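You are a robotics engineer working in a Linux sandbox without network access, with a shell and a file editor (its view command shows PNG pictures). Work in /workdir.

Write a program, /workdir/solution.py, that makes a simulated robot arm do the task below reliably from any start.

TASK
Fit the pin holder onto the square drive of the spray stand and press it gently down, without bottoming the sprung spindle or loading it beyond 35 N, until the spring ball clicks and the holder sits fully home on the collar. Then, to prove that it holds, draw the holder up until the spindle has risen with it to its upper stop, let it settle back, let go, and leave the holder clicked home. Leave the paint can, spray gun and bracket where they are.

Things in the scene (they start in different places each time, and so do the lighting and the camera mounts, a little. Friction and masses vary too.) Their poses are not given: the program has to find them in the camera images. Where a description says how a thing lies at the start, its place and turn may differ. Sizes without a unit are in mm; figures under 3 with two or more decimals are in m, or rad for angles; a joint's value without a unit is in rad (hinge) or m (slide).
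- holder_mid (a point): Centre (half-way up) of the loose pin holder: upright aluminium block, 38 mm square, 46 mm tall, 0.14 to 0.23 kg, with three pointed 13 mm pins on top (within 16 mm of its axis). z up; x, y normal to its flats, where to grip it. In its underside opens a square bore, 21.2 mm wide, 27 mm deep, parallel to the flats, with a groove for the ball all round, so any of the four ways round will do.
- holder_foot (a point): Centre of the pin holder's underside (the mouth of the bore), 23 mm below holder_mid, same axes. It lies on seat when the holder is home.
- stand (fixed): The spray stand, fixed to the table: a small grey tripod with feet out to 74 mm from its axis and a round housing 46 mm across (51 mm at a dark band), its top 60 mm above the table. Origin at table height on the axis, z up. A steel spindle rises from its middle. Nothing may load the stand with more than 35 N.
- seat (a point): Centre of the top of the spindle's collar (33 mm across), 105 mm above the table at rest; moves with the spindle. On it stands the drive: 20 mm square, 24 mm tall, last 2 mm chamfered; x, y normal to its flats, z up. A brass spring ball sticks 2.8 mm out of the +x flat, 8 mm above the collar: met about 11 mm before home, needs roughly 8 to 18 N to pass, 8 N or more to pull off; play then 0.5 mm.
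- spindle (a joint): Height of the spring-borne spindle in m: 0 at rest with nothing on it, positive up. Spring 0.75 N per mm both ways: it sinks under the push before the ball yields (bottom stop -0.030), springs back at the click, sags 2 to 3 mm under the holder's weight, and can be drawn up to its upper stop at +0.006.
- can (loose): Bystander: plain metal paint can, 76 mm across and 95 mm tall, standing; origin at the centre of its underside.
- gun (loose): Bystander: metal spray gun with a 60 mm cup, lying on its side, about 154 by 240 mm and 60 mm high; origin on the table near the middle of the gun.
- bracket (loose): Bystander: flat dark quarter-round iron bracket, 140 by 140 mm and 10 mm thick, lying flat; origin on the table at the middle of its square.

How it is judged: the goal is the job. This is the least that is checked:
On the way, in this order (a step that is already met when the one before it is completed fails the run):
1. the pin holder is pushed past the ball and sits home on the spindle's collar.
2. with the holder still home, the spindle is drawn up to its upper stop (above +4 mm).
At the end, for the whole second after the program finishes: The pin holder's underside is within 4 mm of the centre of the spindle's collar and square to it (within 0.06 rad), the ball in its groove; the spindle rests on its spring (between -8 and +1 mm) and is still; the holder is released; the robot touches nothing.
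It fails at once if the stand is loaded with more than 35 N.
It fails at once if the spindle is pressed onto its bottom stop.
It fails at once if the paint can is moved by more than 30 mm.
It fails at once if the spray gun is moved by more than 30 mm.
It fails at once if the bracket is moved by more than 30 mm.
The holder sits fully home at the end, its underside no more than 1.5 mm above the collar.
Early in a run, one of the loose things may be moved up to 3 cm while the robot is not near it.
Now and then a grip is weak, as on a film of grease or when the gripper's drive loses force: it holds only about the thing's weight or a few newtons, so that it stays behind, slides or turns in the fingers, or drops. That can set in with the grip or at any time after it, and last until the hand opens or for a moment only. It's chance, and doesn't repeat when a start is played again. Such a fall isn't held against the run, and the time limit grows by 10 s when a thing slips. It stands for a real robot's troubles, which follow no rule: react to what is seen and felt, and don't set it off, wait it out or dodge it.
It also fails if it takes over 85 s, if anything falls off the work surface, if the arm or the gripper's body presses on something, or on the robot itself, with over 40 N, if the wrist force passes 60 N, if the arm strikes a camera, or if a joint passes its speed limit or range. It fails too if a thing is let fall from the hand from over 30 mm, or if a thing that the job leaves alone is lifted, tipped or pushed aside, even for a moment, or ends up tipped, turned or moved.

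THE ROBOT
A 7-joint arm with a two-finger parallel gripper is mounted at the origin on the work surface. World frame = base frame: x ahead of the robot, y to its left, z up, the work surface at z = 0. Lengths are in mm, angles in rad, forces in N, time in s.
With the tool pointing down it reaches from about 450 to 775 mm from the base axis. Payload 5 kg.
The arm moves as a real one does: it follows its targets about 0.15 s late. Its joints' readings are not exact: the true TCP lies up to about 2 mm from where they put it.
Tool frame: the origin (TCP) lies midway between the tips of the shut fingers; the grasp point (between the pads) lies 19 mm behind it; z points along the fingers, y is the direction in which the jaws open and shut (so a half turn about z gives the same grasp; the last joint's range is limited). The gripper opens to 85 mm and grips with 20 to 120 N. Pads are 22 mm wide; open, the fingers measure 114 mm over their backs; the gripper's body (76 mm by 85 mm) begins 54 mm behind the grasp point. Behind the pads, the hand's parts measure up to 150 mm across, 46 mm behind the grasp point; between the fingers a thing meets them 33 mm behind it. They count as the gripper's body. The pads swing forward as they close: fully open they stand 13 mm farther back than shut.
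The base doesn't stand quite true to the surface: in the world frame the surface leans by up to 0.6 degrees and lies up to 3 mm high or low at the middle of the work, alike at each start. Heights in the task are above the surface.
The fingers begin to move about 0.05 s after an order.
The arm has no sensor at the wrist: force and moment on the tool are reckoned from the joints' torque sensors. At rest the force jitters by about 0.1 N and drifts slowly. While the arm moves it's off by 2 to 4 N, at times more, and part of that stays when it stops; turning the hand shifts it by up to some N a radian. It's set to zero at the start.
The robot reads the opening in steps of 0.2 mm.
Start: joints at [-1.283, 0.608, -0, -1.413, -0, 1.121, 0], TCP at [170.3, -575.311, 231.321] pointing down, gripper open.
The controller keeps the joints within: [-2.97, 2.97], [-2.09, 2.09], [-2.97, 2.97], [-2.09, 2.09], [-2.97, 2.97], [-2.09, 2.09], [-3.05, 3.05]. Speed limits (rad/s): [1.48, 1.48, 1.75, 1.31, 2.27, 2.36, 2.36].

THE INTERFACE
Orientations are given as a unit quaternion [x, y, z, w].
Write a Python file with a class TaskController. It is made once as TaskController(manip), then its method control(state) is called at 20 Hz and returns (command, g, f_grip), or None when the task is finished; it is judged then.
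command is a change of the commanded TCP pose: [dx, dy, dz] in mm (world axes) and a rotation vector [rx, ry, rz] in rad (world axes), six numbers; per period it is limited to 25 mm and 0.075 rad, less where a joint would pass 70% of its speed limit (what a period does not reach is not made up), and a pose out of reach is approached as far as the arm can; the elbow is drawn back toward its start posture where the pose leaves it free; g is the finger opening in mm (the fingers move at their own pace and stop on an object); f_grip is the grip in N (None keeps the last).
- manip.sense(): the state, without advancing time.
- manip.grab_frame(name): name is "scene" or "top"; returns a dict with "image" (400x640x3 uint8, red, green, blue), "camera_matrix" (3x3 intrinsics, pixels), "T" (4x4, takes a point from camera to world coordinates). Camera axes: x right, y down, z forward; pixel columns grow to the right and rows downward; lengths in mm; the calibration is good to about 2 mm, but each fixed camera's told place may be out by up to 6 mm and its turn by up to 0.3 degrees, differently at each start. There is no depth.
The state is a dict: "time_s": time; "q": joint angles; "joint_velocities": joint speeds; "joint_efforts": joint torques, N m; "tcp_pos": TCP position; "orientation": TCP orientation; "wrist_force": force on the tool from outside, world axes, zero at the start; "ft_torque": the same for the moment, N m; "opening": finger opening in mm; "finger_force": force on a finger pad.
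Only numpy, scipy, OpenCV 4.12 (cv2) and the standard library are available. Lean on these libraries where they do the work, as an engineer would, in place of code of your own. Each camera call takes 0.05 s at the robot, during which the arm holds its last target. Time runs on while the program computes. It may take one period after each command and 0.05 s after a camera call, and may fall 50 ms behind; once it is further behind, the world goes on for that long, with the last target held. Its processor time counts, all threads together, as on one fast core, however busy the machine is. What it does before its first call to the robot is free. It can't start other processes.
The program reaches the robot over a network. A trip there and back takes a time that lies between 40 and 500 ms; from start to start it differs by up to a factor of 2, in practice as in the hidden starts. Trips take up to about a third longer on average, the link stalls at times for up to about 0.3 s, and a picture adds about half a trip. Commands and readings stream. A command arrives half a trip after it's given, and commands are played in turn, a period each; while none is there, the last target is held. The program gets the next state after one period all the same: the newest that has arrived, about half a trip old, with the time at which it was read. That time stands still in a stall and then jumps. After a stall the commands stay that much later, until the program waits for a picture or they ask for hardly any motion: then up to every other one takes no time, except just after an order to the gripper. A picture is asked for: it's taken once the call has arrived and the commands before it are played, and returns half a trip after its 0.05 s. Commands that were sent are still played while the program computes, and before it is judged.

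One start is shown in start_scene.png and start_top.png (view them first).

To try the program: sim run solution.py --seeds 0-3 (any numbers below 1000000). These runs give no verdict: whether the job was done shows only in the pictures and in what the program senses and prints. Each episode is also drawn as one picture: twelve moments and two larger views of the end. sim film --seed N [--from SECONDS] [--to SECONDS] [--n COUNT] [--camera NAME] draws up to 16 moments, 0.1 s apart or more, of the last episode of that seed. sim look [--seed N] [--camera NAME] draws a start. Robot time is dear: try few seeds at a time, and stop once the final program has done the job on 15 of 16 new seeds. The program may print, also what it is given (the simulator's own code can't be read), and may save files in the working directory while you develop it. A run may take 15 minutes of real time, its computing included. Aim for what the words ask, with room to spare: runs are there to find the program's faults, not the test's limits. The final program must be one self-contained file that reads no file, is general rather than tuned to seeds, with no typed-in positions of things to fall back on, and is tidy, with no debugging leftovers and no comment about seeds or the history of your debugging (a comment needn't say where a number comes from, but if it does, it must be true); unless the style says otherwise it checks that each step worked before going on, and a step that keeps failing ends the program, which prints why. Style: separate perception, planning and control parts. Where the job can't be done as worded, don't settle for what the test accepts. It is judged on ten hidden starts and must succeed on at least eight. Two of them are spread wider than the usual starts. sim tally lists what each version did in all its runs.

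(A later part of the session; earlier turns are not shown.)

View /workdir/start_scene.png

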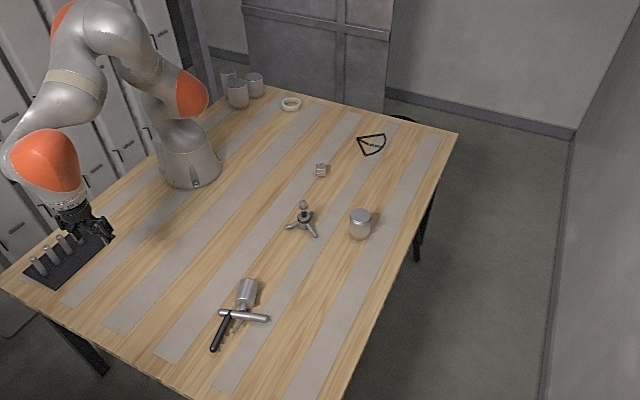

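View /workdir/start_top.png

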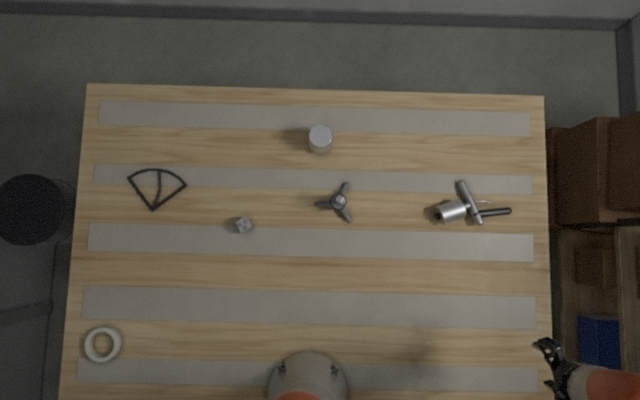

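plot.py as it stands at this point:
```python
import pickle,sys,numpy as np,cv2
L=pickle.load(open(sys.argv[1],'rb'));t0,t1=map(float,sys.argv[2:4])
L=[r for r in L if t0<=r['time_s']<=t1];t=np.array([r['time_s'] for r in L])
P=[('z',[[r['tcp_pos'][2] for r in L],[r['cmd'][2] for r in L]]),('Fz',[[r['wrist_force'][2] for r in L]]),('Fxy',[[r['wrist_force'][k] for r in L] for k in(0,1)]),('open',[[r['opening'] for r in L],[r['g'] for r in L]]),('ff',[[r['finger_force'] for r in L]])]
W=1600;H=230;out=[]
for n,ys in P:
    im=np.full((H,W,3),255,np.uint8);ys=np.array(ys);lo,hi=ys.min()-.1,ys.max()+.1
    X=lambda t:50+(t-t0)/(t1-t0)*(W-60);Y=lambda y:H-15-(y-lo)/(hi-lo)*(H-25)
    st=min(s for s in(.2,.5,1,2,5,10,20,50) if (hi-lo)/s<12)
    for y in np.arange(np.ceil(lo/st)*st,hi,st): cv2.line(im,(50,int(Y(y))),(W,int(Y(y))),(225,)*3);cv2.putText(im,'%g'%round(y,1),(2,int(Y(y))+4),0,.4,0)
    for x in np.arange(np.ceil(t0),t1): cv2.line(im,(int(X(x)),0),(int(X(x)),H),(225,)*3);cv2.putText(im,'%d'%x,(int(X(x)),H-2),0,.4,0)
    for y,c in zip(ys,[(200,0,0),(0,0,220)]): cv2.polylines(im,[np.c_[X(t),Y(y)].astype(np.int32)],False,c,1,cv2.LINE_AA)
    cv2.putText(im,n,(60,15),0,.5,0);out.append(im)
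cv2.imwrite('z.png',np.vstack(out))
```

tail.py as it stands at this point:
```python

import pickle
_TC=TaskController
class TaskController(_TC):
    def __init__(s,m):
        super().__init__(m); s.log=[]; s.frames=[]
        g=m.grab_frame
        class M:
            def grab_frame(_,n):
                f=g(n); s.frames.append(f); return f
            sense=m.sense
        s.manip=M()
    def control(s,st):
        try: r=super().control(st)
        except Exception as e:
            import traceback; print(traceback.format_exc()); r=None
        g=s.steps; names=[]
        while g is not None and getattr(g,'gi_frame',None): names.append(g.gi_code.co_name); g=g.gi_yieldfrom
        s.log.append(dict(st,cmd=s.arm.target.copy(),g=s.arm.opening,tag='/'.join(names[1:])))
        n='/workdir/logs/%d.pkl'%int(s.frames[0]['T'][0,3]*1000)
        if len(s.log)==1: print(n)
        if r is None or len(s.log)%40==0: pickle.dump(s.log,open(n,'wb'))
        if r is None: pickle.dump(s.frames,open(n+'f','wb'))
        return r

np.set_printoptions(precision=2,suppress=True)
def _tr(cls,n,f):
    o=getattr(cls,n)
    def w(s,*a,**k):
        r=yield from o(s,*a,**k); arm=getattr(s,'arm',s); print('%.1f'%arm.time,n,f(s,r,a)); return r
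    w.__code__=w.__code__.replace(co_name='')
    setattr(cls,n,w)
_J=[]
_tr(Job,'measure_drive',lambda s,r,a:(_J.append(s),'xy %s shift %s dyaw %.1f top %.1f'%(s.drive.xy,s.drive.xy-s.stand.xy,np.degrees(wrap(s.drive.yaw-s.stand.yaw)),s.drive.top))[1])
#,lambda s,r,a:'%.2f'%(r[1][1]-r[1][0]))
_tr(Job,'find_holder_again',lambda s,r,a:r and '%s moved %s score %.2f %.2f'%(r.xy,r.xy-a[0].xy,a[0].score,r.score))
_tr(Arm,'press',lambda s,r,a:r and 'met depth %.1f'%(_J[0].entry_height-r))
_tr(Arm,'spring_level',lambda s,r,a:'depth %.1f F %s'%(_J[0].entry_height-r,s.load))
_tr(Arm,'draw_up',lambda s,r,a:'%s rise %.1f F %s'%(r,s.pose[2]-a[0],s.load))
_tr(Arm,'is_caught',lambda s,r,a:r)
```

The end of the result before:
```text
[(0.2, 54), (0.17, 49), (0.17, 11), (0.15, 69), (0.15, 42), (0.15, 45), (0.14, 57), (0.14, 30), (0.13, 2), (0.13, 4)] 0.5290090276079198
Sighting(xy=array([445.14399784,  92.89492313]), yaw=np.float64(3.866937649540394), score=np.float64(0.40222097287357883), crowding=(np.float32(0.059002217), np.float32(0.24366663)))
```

```bash
cd /workdir; (cat solution.py; echo "CROWDED=0.0"; cat tail.py) > dev1.py; sim run dev1.py --seeds 12; awk 'length>100' solution.py; sed -n '/- planning/,$p' solution.py
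```

```text
seed 12: ran (67.18 s, 1.02 s of it while the program computed)
  peaks (forces smoothed over 0.04 s; joint_speed as a share of its limit): {'wrist_N': 32.93, 'joint_speed': 0.56}
  printed:
    /workdir/logs/452973.pkl
    23.3 measure_drive xy [ 442.8  -129.68] shift [ 2.13 -3.93] dyaw 1.4 top 132.5
    23.3 find_holder_again [518.1  324.86] moved [-12.91   9.39] score 0.81 0.83
    47.8 press met depth -8.1
    48.5 spring_level depth 10.0 F [ 1.65 -1.79  6.88]
    49.5 draw_up False rise 4.4 F [-0.76  0.07  1.26]
    50.6 spring_level depth 9.6 F [-0.35  0.17  3.22]
    52.6 is_caught True
    Reaching for a fresh grip at the stand.
    54.7 spring_level depth 5.7 F [-3.05  1.99  4.8 ]
    55.7 draw_up False rise 4.3 F [-3.36  0.2  -1.2 ]
    56.7 spring_level depth 3.6 F [-3.59  0.75  4.66]
    58.6 press met depth 2.6
    59.4 spring_level depth 13.5 F [-5.28  0.82 11.03]
    63.0 draw_up True rise 6.3 F [-1.01 -0.13 -7.86]
    64.1 spring_level depth 12.7 F [-2.43  0.07  3.65]
    The holder is clicked home and held the pull.
seed 12 drawn, picture: /workdir/pics/film_32_12.png
1 run
# --------------------------------------------------------------------------- planning

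PERIOD = 0.05
DRIVE_WIDTH, DRIVE_HEIGHT, DRIVE_TOP = 20.0, 24.0, 129.0
SPRING = 0.75               # N per mm
STOP_RISE = 7.0             # the holder's rise to the upper stop, with the ball's play and give
HOLDER_WEIGHT = 2.2         # at its heaviest
GRIP_HEIGHT = 14.0          # TCP above the holder's foot; keeps the pins clear of the palm
HOVER = 35.0                # the carried holder's foot above the drive's top
TOUCH_SKEW = np.radians(15.0)
YAW_RANGE = 2.0             # hand yaws that keep the last joint well inside its range
CROWDED = 0.25              # contrast beside the holder that is more than a shadow
# Peak rates of a free move: azimuth, radius, height, hand turn.  They keep every joint
# below the speed at which the controller would cut a command short.
PEAK_RATES = np.array([0.85, 170.0, 220.0, 1.4])


@dataclass
class Drive:
    """The square drive at rest, in the robot's own coordinates."""
    xy: np.ndarray
    yaw: float              # normal of the flat with the ball, which faces along a leg
    top: float


def wrap(angle, period=2 * np.pi):
    return (angle + period / 2) % period - period / 2


def jaw_axis(yaw):
    return heading(yaw + np.pi / 2)


def nearest_yaw(yaw, near, symmetry=np.pi / 2):
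    """The equivalent of yaw that is closest to near and within the hand's range."""
    near = np.clip(near, symmetry / 2 - YAW_RANGE, YAW_RANGE - symmetry / 2)
    return near + wrap(yaw - near, symmetry)


def first_grip(holder, to_stand, near):
    """The hand's yaw for the first grip, and whether a neighbour rules out the second."""
    if np.linalg.norm(to_stand) < 120.0:
        bearing = np.arctan2(to_stand[1], to_stand[0])
        return nearest_yaw(bearing + wrap(holder.yaw - bearing, np.pi / 2), near, np.pi), True
    along, across = holder.crowding
    if max(along, across) > CROWDED:
        return nearest_yaw(holder.yaw + (np.pi / 2 if along < across else 0.0), near, np.pi), True
    return nearest_yaw(holder.yaw, near), False


def parking_place(stand_xy, holder_xy):
    """A place to stand the holder, on the open table between it and the stand."""
    way = holder_xy - stand_xy
    place = stand_xy + 170.0 * way / np.linalg.norm(way)
    radius = np.linalg.norm(place)
    return place * np.clip(radius, 470.0, 630.0) / radius


def arc_path(start, goal):
    """Poses (x, y, z, yaw), one per period, on a smooth path that swings round the base."""
    a, b = (np.array([np.arctan2(p[1], p[0]), np.hypot(p[0], p[1]), p[2], p[3]])
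            for p in (start, goal))
    span = np.abs(b - a)
    span[3] = max(span[3], abs((b - a)[3] - (b - a)[0]))
    duration = max(1.5 * np.max(span / PEAK_RATES),
                   0.06 * np.sqrt(np.linalg.norm(goal[:3] - start[:3])), PERIOD)
    for u in np.linspace(0.0, 1.0, int(np.ceil(duration / PERIOD)) + 1)[1:]:
        azimuth, radius, z, yaw = a + (b - a) * u * u * (3 - 2 * u)
        yield np.r_[radius * heading(azimuth), z, yaw]


def drive_span(skew):
    """The drive's width between parallel pads that are turned by skew from its flats."""
    return DRIVE_WIDTH * (np.abs(np.cos(skew)) + np.abs(np.sin(skew)))


def fit_drive(yaws, extents, guess):
    """Centre, yaw and misfit of the drive from its extents (low, high) along two jaw axes."""
    extents = np.asarray(extents)
    xy = np.linalg.solve(jaw_axis(np.asarray(yaws)), extents.mean(axis=1))
    trials = guess + np.radians(np.arange(-45.0, 45.0, 0.1))
    misfit = np.diff(extents).T - drive_span(np.asarray(yaws) - trials[:, None])
    # An error common to both widths says little about the yaw, so it weighs less.
    cost = np.hypot(misfit[:, 0] - misfit[:, 1], 0.2 * misfit.sum(axis=1))
    best = cost.argmin()
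    return xy, trials[best], np.abs(misfit[best]).max()


# --------------------------------------------------------------------------- control

class StepFailed(Exception):
    """The job cannot go on."""


class Setback(Exception):
    """The holder is out of the hand and has to be found and picked up again."""


class Arm:
    """Streams motions.  Its generator methods yield one command per period."""

    TOUCH_FORCE = 0.3       # on the finger force, which is the mean over the two pads
    FINGER_LEAD = 5.0       # most that a feeling finger is ordered ahead of its reading
    FINGER_FLEX = 0.1       # mm that a touching pad gives per N of finger force
    PRESS_LIMIT = 27.5      # most that the spindle is pressed down; its stop is at 30

    def __init__(self, state):
        self.state = state
        self.target = self.pose
        self.opening, self.grip = 85.0, 20.0
        self.free_force = np.zeros(3)       # the wrist force with the holder hanging free

    @property
    def pose(self):
        x_axis = Rotation.from_quat(self.state["orientation"]).as_matrix()[:, 0]
        return np.r_[self.state["tcp_pos"], np.arctan2(x_axis[1], x_axis[0])]

    @property
    def force(self):
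        return np.asarray(self.state["wrist_force"])

    @property
    def load(self):
        """The force on the held holder from what it touches."""
        return self.force - self.free_force

    @property
    def time(self):
        return self.state["time_s"]

    @property
    def touching(self):
        return self.state["finger_force"] > self.TOUCH_FORCE

    @property
    def holding(self):
        return self.touching and abs(self.state["opening"] - HOLDER_WIDTH) < 3.0

    @property
    def gripping_firmly(self):
        return self.holding and self.state["finger_force"] > 0.6 * self.grip

    def step(self, pose=None):
        pose = self.target if pose is None else np.array(pose, dtype=float)
        change, self.target = pose - self.target, pose
        return np.r_[change[:3], 0.0, 0.0, change[3]]

    def step_by(self, dz, dxy=(0.0, 0.0)):
        return self.step(self.target + np.r_[dxy, dz, 0.0])

    def wait(self, seconds, until=lambda: False):
        end = self.time + seconds
        while self.time < end and not until():
            yield self.step()

    def near_target(self, tolerance):
        error = self.pose - self.target
        return np.linalg.norm(error[:3]) < tolerance and abs(error[3]) < 0.01 * tolerance

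    def settle(self, tolerance=1.0):
        yield from self.wait(1.5, lambda: self.near_target(tolerance))

    def settle_height(self):
        """Wait for a vertical move in contact, where the arm gives a little, to end."""
        yield from self.wait(1.2, lambda: abs(self.pose[2] - self.target[2]) < 0.7)
        yield from self.wait(0.15)

    def glide(self, xy=None, z=None, yaw=None):
        """Send a smooth move without waiting for the arm to get there."""
        goal = self.target.copy()
        for index, value in ((slice(0, 2), xy), (2, z), (3, yaw)):
            if value is not None:
                goal[index] = value
        for pose in arc_path(self.target, goal):
            yield self.step(pose)

    def travel(self, xy=None, z=None, yaw=None, tolerance=1.0):
        """Move through free space and check the arrival, making up any shortfall."""
        for _ in range(3):
            yield from self.glide(xy, z, yaw)
            yield from self.settle(tolerance)
            if self.near_target(tolerance):
                return
            xy, (z, yaw) = self.target[:2], self.target[2:]
            self.target = self.pose
        raise StepFailed("the arm does not reach its target")

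    def mean_force(self, samples=4):
        forces = []
        while len(forces) < samples:
            then = self.time
            yield self.step()
            if self.time > then:
                forces.append(self.force)
        return np.mean(forces, axis=0)

    def open_to(self, opening):
        self.opening = opening
        yield from self.wait(2.0, lambda: abs(self.state["opening"] - opening) < 1.5)
        if self.state["opening"] < opening - 3.0:
            raise StepFailed("the fingers do not open")

    def clamp(self, grip):
        """Close on the holder, afresh if the grip is slack; tells whether it is held."""
        for _ in range(3):
            self.opening, self.grip = 0.0, grip
            yield from self.wait(1.5, lambda: self.gripping_firmly
                                 or self.state["opening"] < HOLDER_WIDTH - 5.0)
            yield from self.wait(0.15)
            if self.gripping_firmly or not self.holding:
                break
            yield from self.open_to(HOLDER_WIDTH + 10.0)
        return self.holding

    def feel_top(self, lowest):
        """Lower the shut fingers onto the sprung spindle; returns its height at rest."""
        while not self.touching and self.target[2] > lowest:
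            yield self.step_by(-20.0 * PERIOD)
        yield from self.settle_height()
        if not self.touching:
            return None
        return self.pose[2] + 2.0 * self.state["finger_force"] / SPRING

    def feel_side(self, narrowest):
        """Close slowly until one pad touches.

        Returns which pad it was (+1 or -1 along the jaw axis) and its place on that axis,
        or None if nothing is met.
        """
        axis, free_force = jaw_axis(self.target[3]), self.force
        deadline = self.time + 6.0
        while not self.touching:
            if self.state["opening"] < narrowest + 0.5 or self.time > deadline:
                return None
            free_force = self.force
            self.opening = max(self.opening - 0.8, self.state["opening"] - self.FINGER_LEAD,
                               narrowest)
            yield self.step()
        self.opening = self.state["opening"] - 1.2
        readings, deadline = [], self.time + 1.5
        while len(readings) < 4 and self.time < deadline:
            then = self.time
            yield self.step()
            if self.time > then and self.state["finger_force"] > 2.0 * self.TOUCH_FORCE:
                reach = self.state["opening"] / 2 + self.FINGER_FLEX * self.state["finger_force"]
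                push = (self.force - free_force)[:2] @ axis
                readings.append([push, self.pose[:2] @ axis, reach])
        if not readings:
            return None
        push, middle, reach = np.mean(readings, axis=0)
        side = 1 if push > 0 else -1
        return side, middle + side * reach

    def spring_level(self):
        """The TCP height at which the spindle's spring, pressed now, would be slack."""
        yield from self.settle_height()
        push = (yield from self.mean_force())[2] - self.free_force[2]
        return self.pose[2] + push / SPRING

    def press(self, lowest):
        """Press the holder down until the ball clicks, never as far as the bottom stop.

        The spring's slack level stays put while the spindle sinks and falls at the click.
        Returns the level at which the holder first met the spindle, or None.
        """
        loads, met, peak, last_progress = deque(maxlen=2), None, 0.0, self.time
        while self.holding and self.time < last_progress + 1.0:
            loads.append(self.load)
            *sideways, push = np.mean(loads, axis=0)
            level, side_load = self.pose[2] + push / SPRING, np.hypot(*sideways)
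            peak = max(peak, push)
            if push > 1.5:
                met = level if met is None else max(met, level)
            elif met is None:
                self.free_force[2] += np.clip(push, -0.05, 0.05)    # follow the sensing's drift
            if side_load > 18.0 or (peak > 5.5 and level < met - 6.5):
                break
            # Bounding the target, not the reading, covers the commands still on their way.
            floor = max((self.pose[2] if met is None else met) - self.PRESS_LIMIT, lowest)
            descent = np.clip(self.target[2] - floor, 0.0, 10.0 * PERIOD)
            if descent > 0.1:
                last_progress = self.time
            give = 0.006 * max(1.0 - 5.0 / max(side_load, 1.0), 0.0)
            yield self.step_by(-descent, give * np.array(sideways))
        return met

    def draw_up(self, level):
        """Draw the holder up from the spring's slack level; tells if the stop is felt."""
        stop = level + STOP_RISE
        yield from self.glide(z=stop - 2.5)
        yield from self.settle_height()
        start = (yield from self.mean_force(3))[2]
        origin, excess, deadline = self.pose[2], deque([0.0], maxlen=2), self.time + 10.0
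        while self.holding and self.pose[2] < stop + 4.0 and self.time < deadline:
            pull = -self.load[2]
            excess.append(start - self.force[2] - SPRING * (self.pose[2] - origin))
            if pull > 9.0 or (pull > 4.0 and np.mean(excess) > 1.0):
                return True
            if pull < 1.5:
                break
            yield self.step_by(np.clip(self.pose[2] + 0.7 - self.target[2], 0.0, 1.1 * PERIOD))
        return False

    def is_caught(self):
        """Nudge the holder both ways along the jaws: a drive inside its bore resists."""
        middle, axis, forces = self.target[:2], jaw_axis(self.target[3]), []
        opening, spread = self.state["opening"], 0.0
        for side in (-1, 1):
            yield from self.glide(middle + 2.0 * side * axis)
            yield from self.wait(0.7)
            forces.append((yield from self.mean_force(2))[:2] @ axis)
            spread = max(spread, self.state["opening"] - opening)
        yield from self.glide(middle)
        return forces[0] - forces[1] > 9.0 or spread > 1.0

    def lower_onto_table(self, lowest):
        """Creep down until the table takes the holder; the short lead bounds the force."""
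        free_force, deadline = (yield from self.mean_force(3)), self.time + 6.0
        while (self.holding and self.force[2] < free_force[2] + 3.0
               and self.target[2] > lowest and self.time < deadline):
            yield self.step_by(-np.clip(self.target[2] - self.pose[2] + 0.9, 0.0, 2.5 * PERIOD))


# --------------------------------------------------------------------------- task

class Job:
    """The steps of the job, as generators of commands."""

    FIRM_GRIP, LIGHT_GRIP = 70.0, 20.0

    def __init__(self, manip, arm):
        self.manip, self.arm = manip, arm
        self.stand = self.drive = self.parking = None
        self.approach_opening = 60.0

    @property
    def entry_height(self):
        """TCP height at which the carried holder's foot is level with the drive's top."""
        return self.drive.top + GRIP_HEIGHT

    @property
    def pick_height(self):
        return self.entry_height - DRIVE_TOP

    def run(self):
        view = self.look()
        self.stand = find_stand(view)
        if self.stand is None:
            raise StepFailed("the stand is not in sight")
        holder = find_holder(view, distance_map(self.stand.xy) > 60.0)
        yield from self.measure_drive()
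        holder = yield from self.find_holder_again(holder)
        if holder is None:
            raise StepFailed("the holder is not in sight")
        self.parking = parking_place(self.drive.xy, self.in_robot_frame(holder.xy))
        # A toppled holder scores well below an upright one and must not be taken for it.
        least = 0.72 * holder.score
        for _ in range(4):
            try:
                yield from self.fit(holder)
                yield from self.arm.open_to(60.0)
                yield from self.arm.travel(z=self.entry_height + 70.0, tolerance=3.0)
                print("The holder is clicked home and held the pull.")
                return
            except Setback as reason:
                print(f"Trying again: {reason}.")
                self.approach_opening = 78.0
                holder = yield from self.search_table(least)
        raise StepFailed("the holder could not be fitted in four tries")

    # Finding things

    def look(self):
        return TopView([self.manip.grab_frame("top") for _ in range(2)])

    def in_robot_frame(self, xy):
        """Correct a place seen by the camera with the error found at the stand."""
        return xy + self.drive.xy - self.stand.xy

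    def find_holder_again(self, earlier):
        """A fresh sighting, since the holder may have been moved in the meantime."""
        if earlier is not None:
            holder = find_holder(self.look(), distance_map(earlier.xy) < 50.0, 0.8 * earlier.score)
            if holder is not None:
                return holder
        return (yield from self.search_table())

    def search_table(self, least=0.0):
        """Swing the arm out of the camera's way and look for the holder."""
        arm = self.arm
        yield from arm.open_to(60.0)
        yield from arm.glide(z=self.entry_height + 70.0)
        yield from arm.travel(550.0 * heading(np.copysign(1.0, arm.target[1])), tolerance=20.0)
        return find_holder(self.look(), distance_map(self.stand.xy) > 45.0, least)

    def measure_drive(self):
        """Find the drive's height, centre and yaw by touch; the camera is too coarse."""
        arm = self.arm
        yaw = wrap(self.stand.yaw, 2 * np.pi / 3)
        yaws = self.touch_yaws(yaw)
        xy, top = yield from self.feel_drive_top(yaws[0])
        yield from arm.open_to(58.0)
        yield from arm.travel(z=top - 9.0)
        places = []
        for hand_yaw in yaws:
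            axis = jaw_axis(hand_yaw)
            arm.opening = 58.0
            yield from arm.travel(xy, yaw=hand_yaw)
            side, place = (yield from arm.feel_side(29.0)) or (0, xy @ axis)
            places.append(place - side * drive_span(TOUCH_SKEW) / 2)
            xy = xy + (places[-1] - xy @ axis) * axis
        xy = np.linalg.solve(jaw_axis(yaws), places)
        for _ in range(3):
            yaws, extents = self.touch_yaws(yaw)[::-1], []
            for hand_yaw in yaws:
                xy, extent = yield from self.feel_extent(xy, hand_yaw)
                extents.append(extent)
            xy, fitted, misfit = fit_drive(yaws, extents, yaw)
            # Flats that are 30 degrees off line up with one of the other two legs.
            turn = fitted - yaw
            yaw = fitted + np.round(turn / np.radians(30.0)) * np.pi / 2
            if abs(turn) < np.radians(10.0) and misfit < 1.5:
                self.drive = Drive(xy, yaw, top)
                yield from arm.open_to(60.0)
                yield from arm.glide(z=top + 25.0)
                return
        raise StepFailed("the touches do not fit the square drive")

    @staticmethod
    def touch_yaws(yaw):
        """Two hand yaws that meet the flats askew in opposite senses."""
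        return nearest_yaw(yaw, -np.pi / 4) + np.array([TOUCH_SKEW, np.pi / 2 - TOUCH_SKEW])

    def feel_drive_top(self, hand_yaw):
        arm = self.arm
        arm.opening = 0.0
        for offset in ((0, 0), (12, 0), (-12, 0), (0, 12), (0, -12)):
            xy = self.stand.xy + offset
            yield from arm.travel(xy, DRIVE_TOP + 14.0, hand_yaw, tolerance=3.0)
            top = yield from arm.feel_top(DRIVE_TOP - 12.0)
            yield from arm.glide(z=DRIVE_TOP + 14.0 if top is None else top + 4.0)
            if top is not None:
                return xy, top
        raise StepFailed("the drive is not where it was seen")

    def feel_extent(self, xy, hand_yaw):
        """Touch the drive from both sides, one pad at a time so that it is never pinched."""
        arm, axis, places = self.arm, jaw_axis(hand_yaw), {}
        for _ in range(5):
            wanted = -1 if 1 in places else 1
            hand_xy = xy - 5.0 * wanted * axis
            arm.opening = 44.0
            yield from arm.travel(hand_xy, yaw=hand_yaw)
            contact = yield from arm.feel_side(26.0)
            if contact is None:
                xy = hand_xy
                continue
            side, places[side] = contact
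            if len(places) == 2:
                middle = (places[-1] + places[1]) / 2
                return xy + (middle - xy @ axis) * axis, (places[-1], places[1])
            xy = xy + (places[side] - side * drive_span(TOUCH_SKEW) / 2 - xy @ axis) * axis
        raise StepFailed("the fingers do not find the drive's sides")

    # Handling the holder

    def grip_on_table(self, grip):
        yield from self.arm.travel(z=self.pick_height)
        if not (yield from self.arm.clamp(grip)):
            raise Setback("the fingers missed the holder")

    def pick(self, holder):
        """Grip across both pairs of flats in turn, which centres the holder in the hand."""
        arm = self.arm
        xy = self.in_robot_frame(holder.xy)
        if np.linalg.norm(self.drive.xy - xy) < 65.0:
            raise StepFailed("the holder lies too close to the stand for the hand")
        yaw, crowded = first_grip(holder, self.drive.xy - xy, arm.target[3])
        arm.opening = 54.0 if crowded else self.approach_opening
        yield from arm.travel(xy, yaw=yaw, tolerance=3.0)
        yield from self.grip_on_table(self.FIRM_GRIP if crowded else self.LIGHT_GRIP)
        if crowded:
            yield from self.park(self.pick_height)
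        yield from arm.open_to(self.approach_opening)
        yield from arm.glide(z=self.pick_height + 44.0)
        yield from arm.glide(yaw=yaw - np.copysign(np.pi / 2, yaw))
        yield from self.grip_on_table(self.FIRM_GRIP)

    def carry(self, xy, yaw):
        arm = self.arm
        yield from arm.glide(z=self.entry_height + HOVER)
        if arm.holding:
            yield from arm.travel(xy, yaw=yaw)
        if not arm.holding:
            raise Setback("the holder slipped out of the fingers")

    def park(self, height):
        """Stand the holder on the open table; it lands at about this TCP height."""
        arm = self.arm
        yield from self.carry(self.parking, arm.target[3])
        yield from arm.travel(z=height + 5.0)
        yield from arm.lower_onto_table(height - 5.0)

    def fitting_yaw(self):
        """With the jaws closing toward the ball, the pads resist the tilt that it causes."""
        return nearest_yaw(self.drive.yaw + np.pi / 2, self.arm.target[3], np.pi)

    def approach(self):
        """Bring the holder just above the drive and note the force with it hanging free."""
        arm = self.arm
        yield from self.carry(self.drive.xy, self.fitting_yaw())
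        high = yield from arm.mean_force()
        yield from arm.glide(z=self.entry_height + 6.0)
        yield from arm.settle_height()
        low = yield from arm.mean_force()
        # A holder that has slid down in the fingers may already bear on the spindle.
        arm.free_force = low if low[2] < high[2] + 1.2 else high

    def grip_on_stand(self):
        """Take a fresh grip on the holder where it sits on the drive, home or not."""
        arm = self.arm
        yield from arm.open_to(54.0)
        yield from arm.glide(z=self.drive.top + 8.0)
        yield from arm.travel(z=self.drive.top + 2.0, tolerance=0.7)
        arm.free_force = (yield from arm.mean_force()) - (0.0, 0.0, HOLDER_WEIGHT)
        if not (yield from arm.clamp(self.FIRM_GRIP)):
            raise StepFailed("the holder is neither on the stand nor upright on the table")

    def prove(self):
        """Draw the holder up to the stop and let it settle back.

        Returns whether it held and is still home, and the spring's slack level.
        """
        arm = self.arm
        level = yield from arm.spring_level()
        held = yield from arm.draw_up(level)
        yield from arm.glide(z=level - 4.0)
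        settled = yield from arm.spring_level()
        return held and settled < level + 4.0, settled

    def fit(self, holder):
        """Press the holder home and prove it; without a sighting, try for it on the stand."""
        arm = self.arm
        lowest = self.entry_height - 55.0
        if holder is None:
            yield from arm.travel(self.drive.xy, yaw=self.fitting_yaw())
        else:
            yield from self.pick(holder)
            yield from self.approach()
            met = yield from arm.press(lowest)
            if met is None:
                raise Setback("the holder was lost above the drive")
            proven, level = yield from self.prove()
            if proven:
                return
            deep = met < self.entry_height - 7.0 or level < self.entry_height - 15.0
            if not (deep or (yield from arm.is_caught())):
                yield from self.park(level - DRIVE_TOP)
                raise Setback("the holder did not go onto the drive")
        for _ in range(3):
            print("Reaching for a fresh grip at the stand.")
            yield from self.grip_on_stand()
            proven, _ = yield from self.prove()
            if not proven:
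                yield from arm.press(lowest)
                proven, _ = yield from self.prove()
            if proven:
                return
        raise StepFailed("the holder does not click home and hold")


class TaskController:
    def __init__(self, manip):
        self.manip = manip
        self.arm = self.steps = None

    def control(self, state):
        if self.arm is None:
            self.arm = Arm(state)
            self.steps = Job(self.manip, self.arm).run()
        self.arm.state = state
        try:
            command = next(self.steps)
        except StopIteration:
            return None
        except StepFailed as reason:
            print(f"Stopped: {reason}.")
            return None
        return command, self.arm.opening, self.arm.grip
```

```bash
cd /workdir; python3 plot.py logs/452973.pkl 26 60
```

View /workdir/z.png

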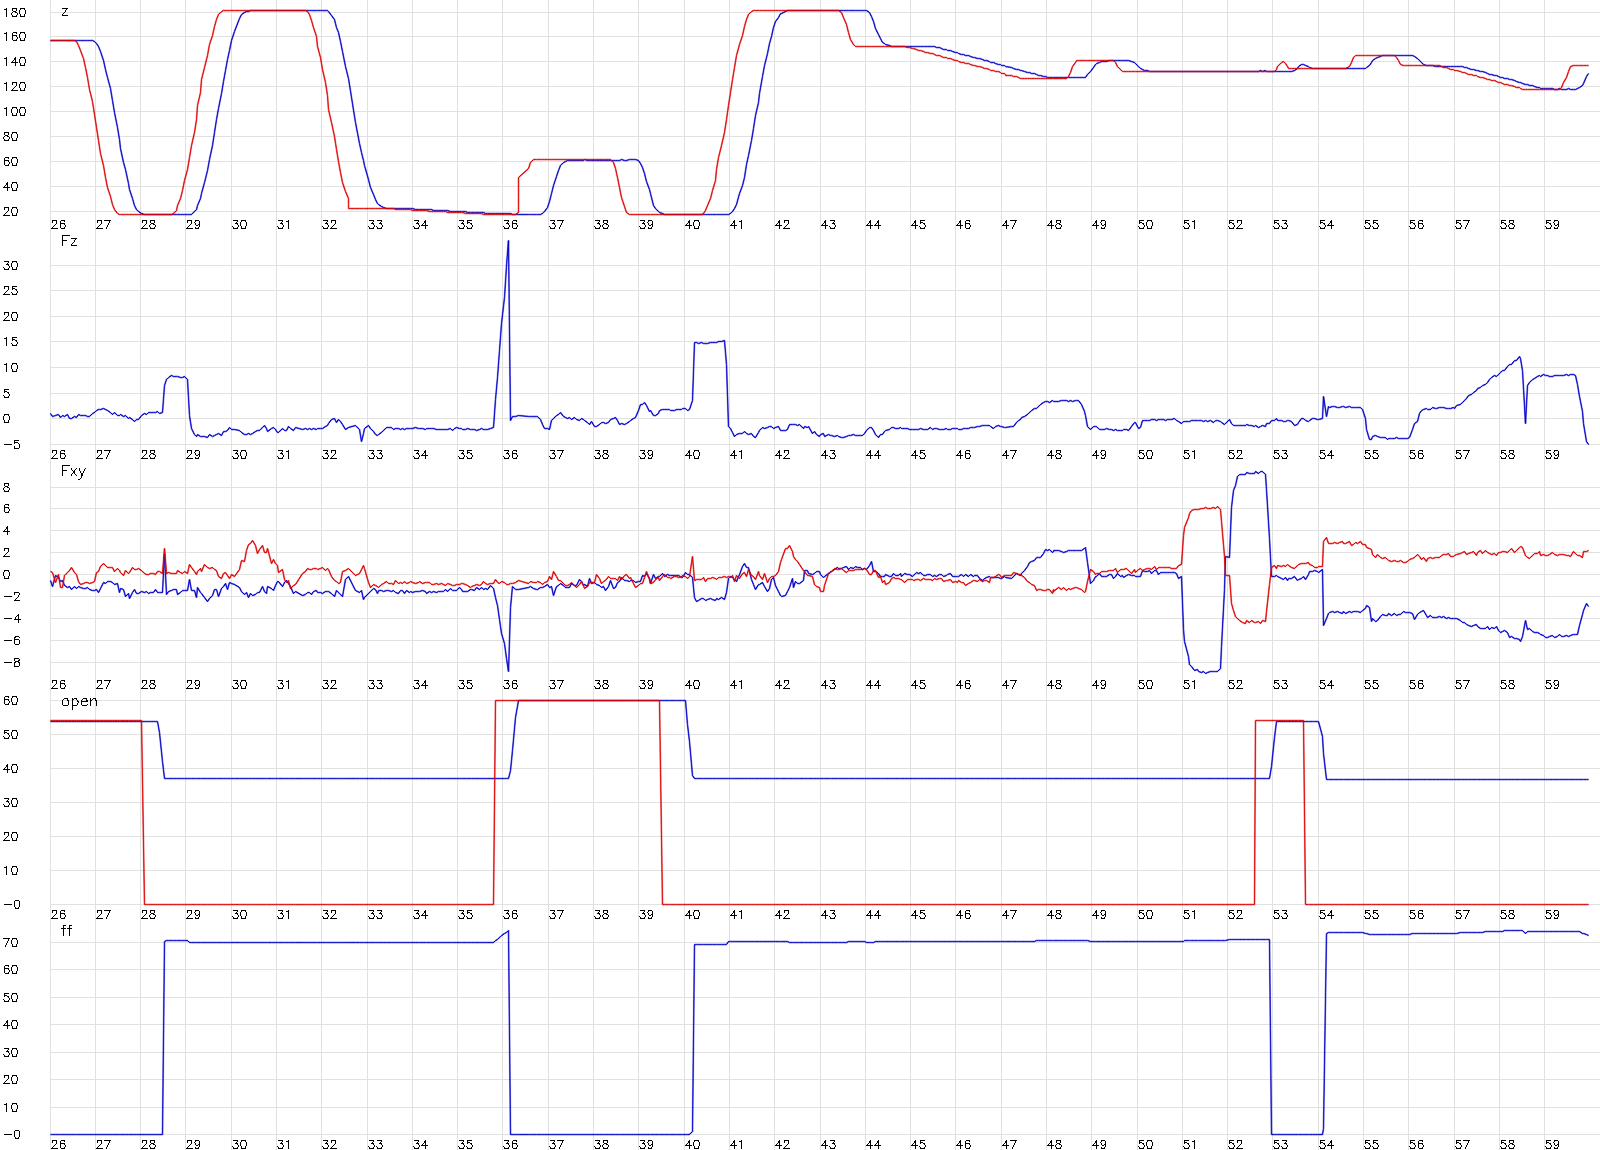

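```bash
cd /workdir; python3 - <<'E'
def edit(fn,pairs):
    s=open(fn).read()
    for a,b in pairs:
        if isinstance(a,tuple):
            i=s.index(a[0]);j=s.index(a[1],i);s=s[:i]+b+s[j:]
        else:
            assert s.count(a)>=1,a
            s=s.replace(a,b)
    open(fn,'w').write(s)
edit('p_plan.py',[("HOVER = 35.0                # the carried holder's foot above the drive's top","HOVER = 38.0                # carried this high, even a holder that slid down clears the drive"),
("They keep every joint\n# below the speed at which the controller would cut a command short.","They are low enough\n# that the controller seldom has to cut a command short.")])
edit('p_ctl.py',[
(("    def press(self","    def draw_up"),'''    def press(self, entry):
        """Press the holder down until the ball clicks, never as far as the bottom stop.

        entry is the TCP height at which the holder should reach the drive.  The spring's
        slack level stays put while the spindle sinks and falls at the click.
        Returns the level at which the holder first bore on the spindle, or None.
        """
        loads, met, peak, last_progress = deque(maxlen=2), None, 0.0, self.time
        while self.holding and self.time < last_progress + 1.0:
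            loads.append(self.load)
            *sideways, push = np.mean(loads, axis=0)
            level, side_load = self.pose[2] + push / SPRING, np.hypot(*sideways)
            peak = max(peak, push)
            if push > 3.5:
                met = level if met is None else max(met, level)
            elif met is None and push < 2.0:
                self.free_force[2] += np.clip(push, -0.05, 0.05)    # follow the sensing's drift
            if side_load > 18.0 or (peak > 6.0 and level < met - 6.5):
                break
            # Bounding the target, not the reading, covers the commands still on their way.
            floor = max((level if met is None else met) - self.PRESS_LIMIT, entry - 55.0)
            speed = 20.0 if met is None and self.target[2] > entry + 3.0 else 10.0
            descent = np.clip(self.target[2] - floor, 0.0, speed * PERIOD)
            if descent > 0.1:
                last_progress = self.time
            give = 0.006 * max(1.0 - 5.0 / max(side_load, 1.0), 0.0)    # yield to a side load
            yield self.step_by(-descent, give * np.array(sideways))
        print(f"Pressed with up to {peak:.1f} N.")
        return met

'''),
('''np.mean(excess) > 1.0):
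''','''np.mean(excess) > 1.0):
                print(f"Felt the upper stop {self.pose[2] - level:.1f} mm up, at {pull:.1f} N.")
'''),
(("        high = yield from arm.mean_force()","    def grip_on_stand"),'''        # The force reading depends on which way the arm last moved, so go down a little first.
        yield from arm.glide(z=arm.target[2] - 5.0)
        yield from arm.settle_height()
        arm.free_force = yield from arm.mean_force()

'''),
("Bring the holder just above the drive","Bring the holder above the drive"),
("        lowest = self.entry_height - 55.0\n",""),
("arm.press(lowest)","arm.press(self.entry_height)"),
("gripping_firmly(self):\n        return self.holding and self.state[\"finger_force\"] > 0.6","gripping_firmly(self):\n        return self.holding and self.state[\"finger_force\"] > 0.8"),
])
edit('p_plan.py',[("DRIVE_WIDTH, DRIVE_HEIGHT, DRIVE_TOP = 20.0, 24.0, 129.0","DRIVE_WIDTH, DRIVE_TOP = 20.0, 129.0")])
E
cat p_head.py p_perc.py p_plan.py p_ctl.py > solution.py; grep -n DRIVE_HEIGHT solution.py; cat solution.py tail.py > dev.py; sim run dev.py --seeds 12-14
```

```text
seed 12: ran (52.49 s, 0.6 s of it while the program computed)
  peaks (forces smoothed over 0.04 s; joint_speed as a share of its limit): {'wrist_N': 20.13, 'joint_speed': 0.57}
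  printed:
    /workdir/logs/452973.pkl
    22.8 measure_drive xy [ 442.82 -129.68] shift [ 2.15 -3.94] dyaw 1.2 top 132.5
    22.8 find_holder_again [518.13 324.89] moved [-12.88   9.43] score 0.81 0.83
    Pressed with up to 10.3 N.
    42.0 press met depth 12.8
    42.8 spring_level depth 22.9 F [-3.56 -0.38  7.51]
    Felt the upper stop 8.7 mm up, at 9.2 N.
    48.1 draw_up True rise 8.7 F [ 2.38 -2.23 -9.25]
    49.3 spring_level depth 22.1 F [-1.27 -0.78  3.55]
    The holder is clicked home and held the pull.
seed 13: ran (55.0 s, 0.93 s of it while the program computed)
  peaks (forces smoothed over 0.04 s; joint_speed as a share of its limit): {'wrist_N': 16.55, 'joint_speed': 0.56}
  printed:
    /workdir/logs/469650.pkl
    25.8 measure_drive xy [525.42 -94.28] shift [-7.47 -5.21] dyaw 1.9 top 131.9
    25.8 find_holder_again [470.77 214.12] moved [ -6.08 -26.72] score 0.83 0.82
    Pressed with up to 10.8 N.
    44.5 press met depth 13.1
    45.3 spring_level depth 23.9 F [-1.01 -1.12  8.96]
    Felt the upper stop 8.8 mm up, at 8.9 N.
    50.8 draw_up True rise 8.8 F [ 5.02 -3.01 -8.91]
    51.9 spring_level depth 23.4 F [-0.43 -1.1   3.29]
    The holder is clicked home and held the pull.
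seed 14: ran (50.35 s, 0.96 s of it while the program computed)
  peaks (forces smoothed over 0.04 s; joint_speed as a share of its limit): {'wrist_N': 15.87, 'joint_speed': 0.49}
  printed:
    /workdir/logs/465685.pkl
    21.6 measure_drive xy [ 468.96 -271.69] shift [ 2.63 -3.45] dyaw 0.3 top 133.0
    21.6 find_holder_again [482.93  63.13] moved [21.04 -5.52] score 0.66 0.73
    Pressed with up to 10.7 N.
    40.3 press met depth 12.2
    41.1 spring_level depth 22.4 F [-0.23  1.55  7.67]
    Felt the upper stop 8.3 mm up, at 8.1 N.
    46.2 draw_up True rise 8.3 F [ 5.1   2.81 -8.13]
    47.2 spring_level depth 22.6 F [-0.24  0.25  2.73]
    The holder is clicked home and held the pull.
seed 12 drawn, picture: /workdir/pics/film_35_12.png
seed 13 drawn, picture: /workdir/pics/film_35_13.png
seed 14 drawn, picture: /workdir/pics/film_35_14.png
3 run
```

```bash
cd /workdir; python3 - <<'E'
import pickle,numpy as np
for f in ('452973','469650','465685'):
    L=pickle.load(open('logs/%s.pkl'%f,'rb'));I=[i for i,r in enumerate(L) if r['tag'].endswith('draw_up')]
    print(' '.join('%.1f:%.1f'%(r['tcp_pos'][2],r['wrist_force'][2]) for r in L[I[0]:I[-1]+12:4]))
E
```

```text
128.0:-4.8 128.0:-4.9 128.1:-5.0 128.3:-4.8 128.5:-5.3 128.7:-5.4 128.9:-5.8 129.2:-5.9 129.3:-6.1 129.6:-6.1 129.8:-6.3 130.0:-6.6 130.2:-6.8 130.4:-6.6 130.6:-6.7 130.9:-6.8 131.1:-7.1 131.3:-7.4 131.5:-7.3 131.7:-7.6 132.0:-7.8 132.2:-8.4 132.4:-11.0 132.5:-8.3 126.1:2.4
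126.4:-5.2 126.4:-4.9 126.4:-5.1 126.6:-5.0 126.8:-5.3 127.0:-5.6 127.3:-5.9 127.5:-5.8 127.7:-5.7 127.9:-6.1 128.1:-6.4 128.4:-6.3 128.6:-6.3 128.8:-6.7 129.0:-6.7 129.3:-6.6 129.4:-7.0 129.7:-7.2 129.9:-7.1 130.1:-7.2 130.3:-8.0 130.5:-7.8 130.8:-9.3 130.9:-11.9 130.8:-5.4
129.0:-5.4 128.9:-5.3 128.9:-5.5 129.2:-5.4 129.4:-5.5 129.7:-5.8 129.8:-6.0 130.1:-5.9 130.2:-6.2 130.4:-6.3 130.7:-6.7 130.9:-6.6 131.2:-6.9 131.3:-7.3 131.5:-7.2 131.8:-7.4 132.0:-7.2 132.2:-7.6 132.4:-7.5 132.7:-8.7 132.8:-9.6 133.0:-10.6 131.8:-3.7
```

```bash
cd /workdir; sed -i 's/if pull > 9.0 or/if pull > 11.0 or/' p_ctl.py; sed -i 's/STOP_RISE = 7.0 /STOP_RISE = 7.5 /' p_plan.py; cat p_head.py p_perc.py p_plan.py p_ctl.py > solution.py; sim run solution.py --seeds 200-207
```

```text
seed 200: ran (51.44 s, 0.76 s of it while the program computed)
  peaks (forces smoothed over 0.04 s; joint_speed as a share of its limit): {'wrist_N': 17.62, 'joint_speed': 0.5}
  printed:
    Pressed with up to 10.6 N.
    Felt the upper stop 8.5 mm up, at 8.7 N.
    The holder is clicked home and held the pull.
seed 201: ran (54.02 s, 0.76 s of it while the program computed)
  peaks (forces smoothed over 0.04 s; joint_speed as a share of its limit): {'wrist_N': 16.79, 'joint_speed': 0.53}
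  printed:
    Pressed with up to 10.6 N.
    Felt the upper stop 7.5 mm up, at 7.4 N.
    The holder is clicked home and held the pull.
seed 202: ran (51.86 s, 0.79 s of it while the program computed)
  peaks (forces smoothed over 0.04 s; joint_speed as a share of its limit): {'wrist_N': 17.8, 'joint_speed': 0.55}
  printed:
    Pressed with up to 12.5 N.
    Felt the upper stop 8.1 mm up, at 8.2 N.
    The holder is clicked home and held the pull.
seed 203: ran (54.4 s, 1.13 s of it while the program computed)
  peaks (forces smoothed over 0.04 s; joint_speed as a share of its limit): {'wrist_N': 16.0, 'joint_speed': 0.51}
  printed:
    Pressed with up to 11.0 N.
    Felt the upper stop 7.1 mm up, at 7.9 N.
    The holder is clicked home and held the pull.
seed 204: ran (52.83 s, 1.05 s of it while the program computed)
  peaks (forces smoothed over 0.04 s; joint_speed as a share of its limit): {'wrist_N': 14.92, 'joint_speed': 0.56}
  printed:
    Pressed with up to 9.8 N.
    Felt the upper stop 9.0 mm up, at 9.2 N.
    The holder is clicked home and held the pull.
seed 205: ran (56.64 s, 0.74 s of it while the program computed)
  peaks (forces smoothed over 0.04 s; joint_speed as a share of its limit): {'wrist_N': 17.24, 'joint_speed': 0.51}
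  printed:
    Pressed with up to 10.1 N.
    Felt the upper stop 9.3 mm up, at 9.1 N.
    The holder is clicked home and held the pull.
seed 206: ran (51.89 s, 0.91 s of it while the program computed)
  peaks (forces smoothed over 0.04 s; joint_speed as a share of its limit): {'wrist_N': 15.24, 'joint_speed': 0.5}
  printed:
    Pressed with up to 8.9 N.
    Felt the upper stop 9.6 mm up, at 9.8 N.
    The holder is clicked home and held the pull.
seed 207: ran (48.94 s, 1.36 s of it while the program computed)
  peaks (forces smoothed over 0.04 s; joint_speed as a share of its limit): {'wrist_N': 18.28, 'joint_speed': 0.51}
  printed:
    Pressed with up to 9.3 N.
    Felt the upper stop 10.9 mm up, at 10.1 N.
    The holder is clicked home and held the pull.
seed 200 drawn, picture: /workdir/pics/film_43_200.png
seed 201 drawn, picture: /workdir/pics/film_43_201.png
seed 202 drawn, picture: /workdir/pics/film_43_202.png
seed 203 drawn, picture: /workdir/pics/film_43_203.png
seed 204 drawn, picture: /workdir/pics/film_43_204.png
seed 205 drawn, picture: /workdir/pics/film_43_205.png
seed 206 drawn, picture: /workdir/pics/film_43_206.png
seed 207 drawn, picture: /workdir/pics/film_43_207.png
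8 run
```

```bash
cd /workdir; sed -i "s/_tr(Arm,'press',lambda s,r,a:r and 'met depth %.1f'%(_J\[0\].entry_height-r))/_tr(Arm,'press',lambda s,r,a:r and 'met depth %.1f free %s'%(_J[0].entry_height-r,s.free_force))/" tail.py; cat solution.py tail.py > dev.py; sim run dev.py --seeds 207 | tee o.txt; python3 plot.py $(grep -o '/workdir/logs.*pkl' o.txt) 32 48
```

View /workdir/z.png

```text
seed 207: ran (48.79 s, 0.75 s of it while the program computed)
  peaks (forces smoothed over 0.04 s; joint_speed as a share of its limit): {'wrist_N': 14.63, 'joint_speed': 0.51}
  printed:
    /workdir/logs/468279.pkl
    19.5 measure_drive xy [425.92  56.04] shift [7.4  2.63] dyaw -2.8 top 132.0
    19.5 find_holder_again [566.95 -80.22] moved [  6.21 -14.77] score 0.78 0.80
    Pressed with up to 9.2 N.
    37.2 press met depth 14.1 free [-1.76  1.29  0.2 ]
    38.1 spring_level depth 26.0 F [-1.05 -2.07  6.26]
    Felt the upper stop 11.0 mm up, at 11.1 N.
    44.9 draw_up True rise 11.0 F [  5.26  -0.63 -11.11]
    45.9 spring_level depth 25.3 F [-1.34 -1.88  3.52]
    The holder is clicked home and held the pull.
seed 207 drawn, picture: /workdir/pics/film_44_207.png
1 run
```

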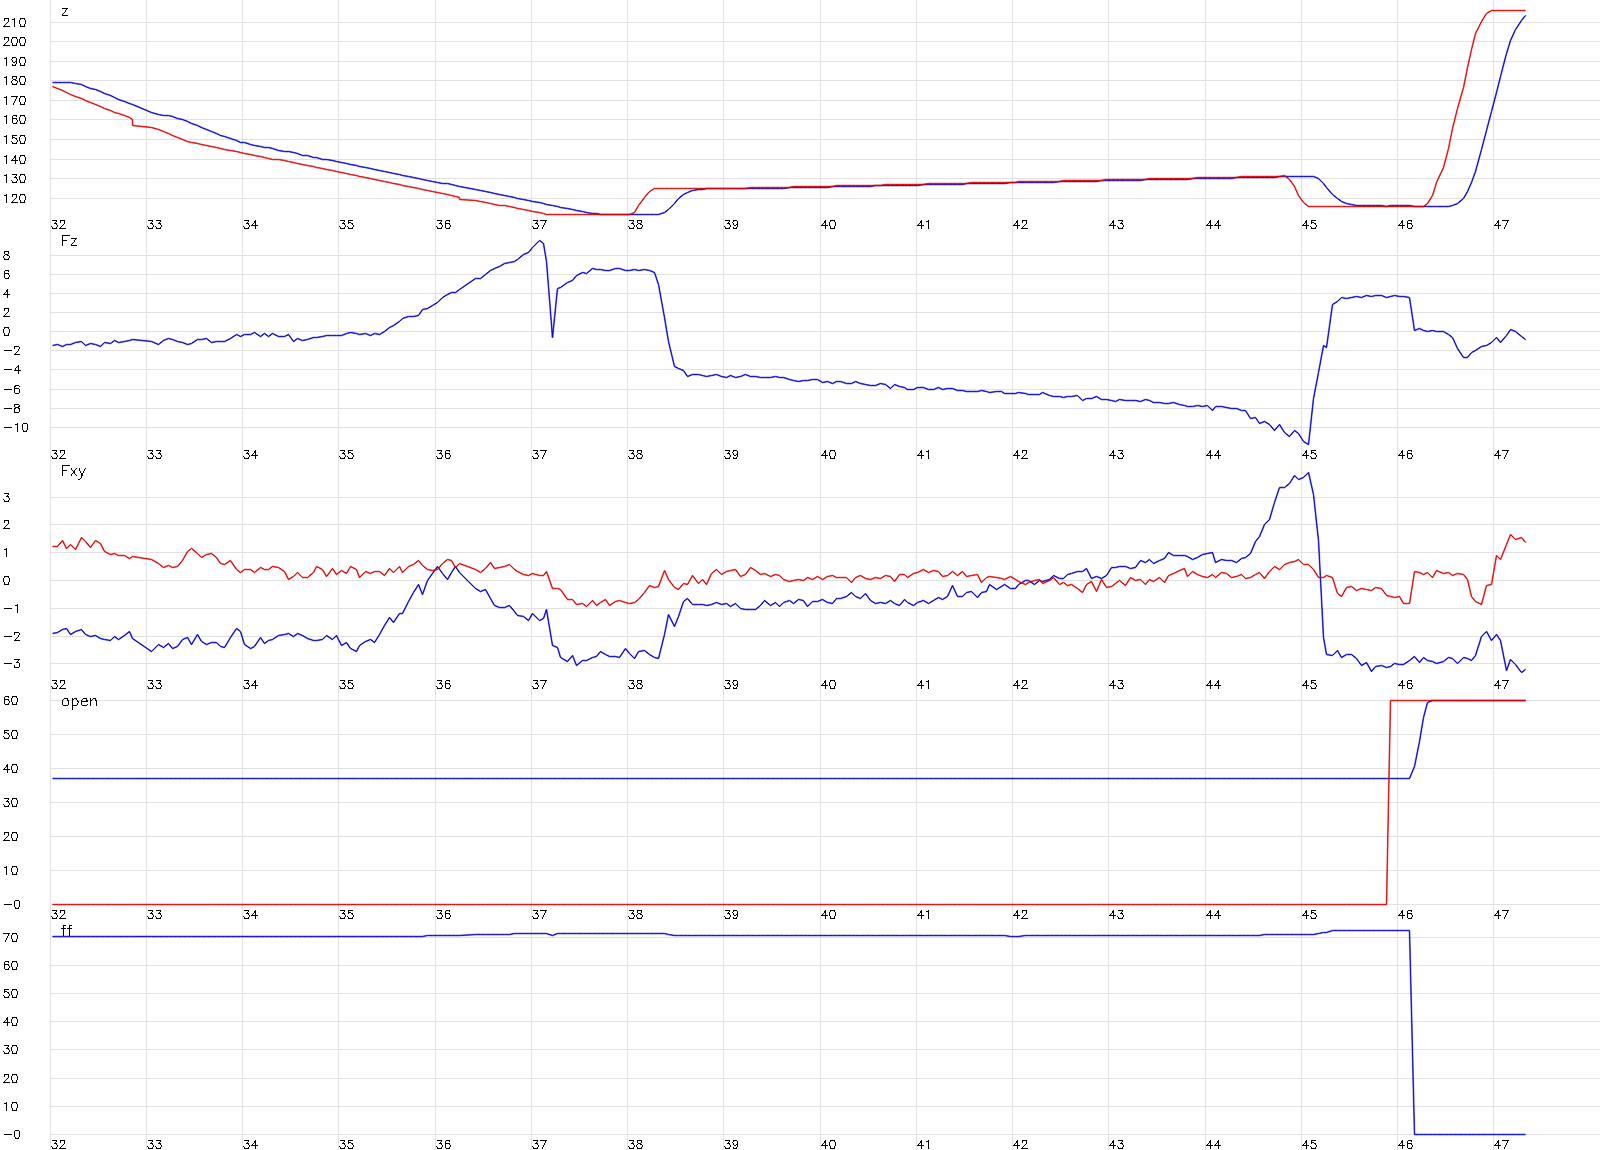

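```bash
cd /workdir; sed -i 's/PRESS_LIMIT = 27.5/PRESS_LIMIT = 26.0/; s/met is None and push < 2.0/met is None and push < 1.2/; s/self.pose\[2\] < stop + 4.0 and/self.pose[2] < stop + 6.0 and/; s/maxlen=2), self.time + 10.0/maxlen=2), self.time + 12.0/; s/            if pull < 1.5:/            if pull < 1.5 or np.mean(excess) < -2.5:    # the spindle is not coming along/' p_ctl.py; cat p_head.py p_perc.py p_plan.py p_ctl.py > solution.py; sim run solution.py --seeds 300-307 | grep -v -e printed -e drawn
```

```text
seed 300: ran (52.76 s, 1.16 s of it while the program computed)
  peaks (forces smoothed over 0.04 s; joint_speed as a share of its limit): {'wrist_N': 14.89, 'joint_speed': 0.5}
    Pressed with up to 11.1 N.
    Felt the upper stop 9.5 mm up, at 8.7 N.
    The holder is clicked home and held the pull.
seed 301: ran (54.81 s, 1.18 s of it while the program computed)
  peaks (forces smoothed over 0.04 s; joint_speed as a share of its limit): {'wrist_N': 17.14, 'joint_speed': 0.51}
    Pressed with up to 10.1 N.
    Felt the upper stop 10.4 mm up, at 10.2 N.
    The holder is clicked home and held the pull.
seed 302: ran (61.75 s, 1.27 s of it while the program computed)
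  peaks (forces smoothed over 0.04 s; joint_speed as a share of its limit): {'wrist_N': 13.83, 'joint_speed': 0.53}
    Trying again: the holder slipped out of the fingers.
    Pressed with up to 10.6 N.
    Felt the upper stop 7.5 mm up, at 7.5 N.
    The holder is clicked home and held the pull.
seed 303: ran (50.38 s, 0.94 s of it while the program computed)
  peaks (forces smoothed over 0.04 s; joint_speed as a share of its limit): {'wrist_N': 15.03, 'joint_speed': 0.51}
    Pressed with up to 9.7 N.
    Felt the upper stop 8.7 mm up, at 9.4 N.
    The holder is clicked home and held the pull.
seed 304: ran (52.07 s, 0.97 s of it while the program computed)
  peaks (forces smoothed over 0.04 s; joint_speed as a share of its limit): {'wrist_N': 16.07, 'joint_speed': 0.55}
    Pressed with up to 13.0 N.
    Felt the upper stop 8.2 mm up, at 7.7 N.
    The holder is clicked home and held the pull.
seed 305: ran (49.97 s, 0.97 s of it while the program computed)
  peaks (forces smoothed over 0.04 s; joint_speed as a share of its limit): {'wrist_N': 20.89, 'joint_speed': 0.52}
    Pressed with up to 10.6 N.
    Felt the upper stop 7.2 mm up, at 8.5 N.
    The holder is clicked home and held the pull.
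seed 306: ran (54.5 s, 1.36 s of it while the program computed)
  peaks (forces smoothed over 0.04 s; joint_speed as a share of its limit): {'wrist_N': 16.48, 'joint_speed': 0.5}
    Pressed with up to 11.9 N.
    Felt the upper stop 7.7 mm up, at 8.7 N.
    The holder is clicked home and held the pull.
seed 307: ran (54.6 s, 0.94 s of it while the program computed)
  peaks (forces smoothed over 0.04 s; joint_speed as a share of its limit): {'wrist_N': 15.38, 'joint_speed': 0.54}
    Pressed with up to 10.8 N.
    Felt the upper stop 9.1 mm up, at 8.8 N.
    The holder is clicked home and held the pull.
8 run
```

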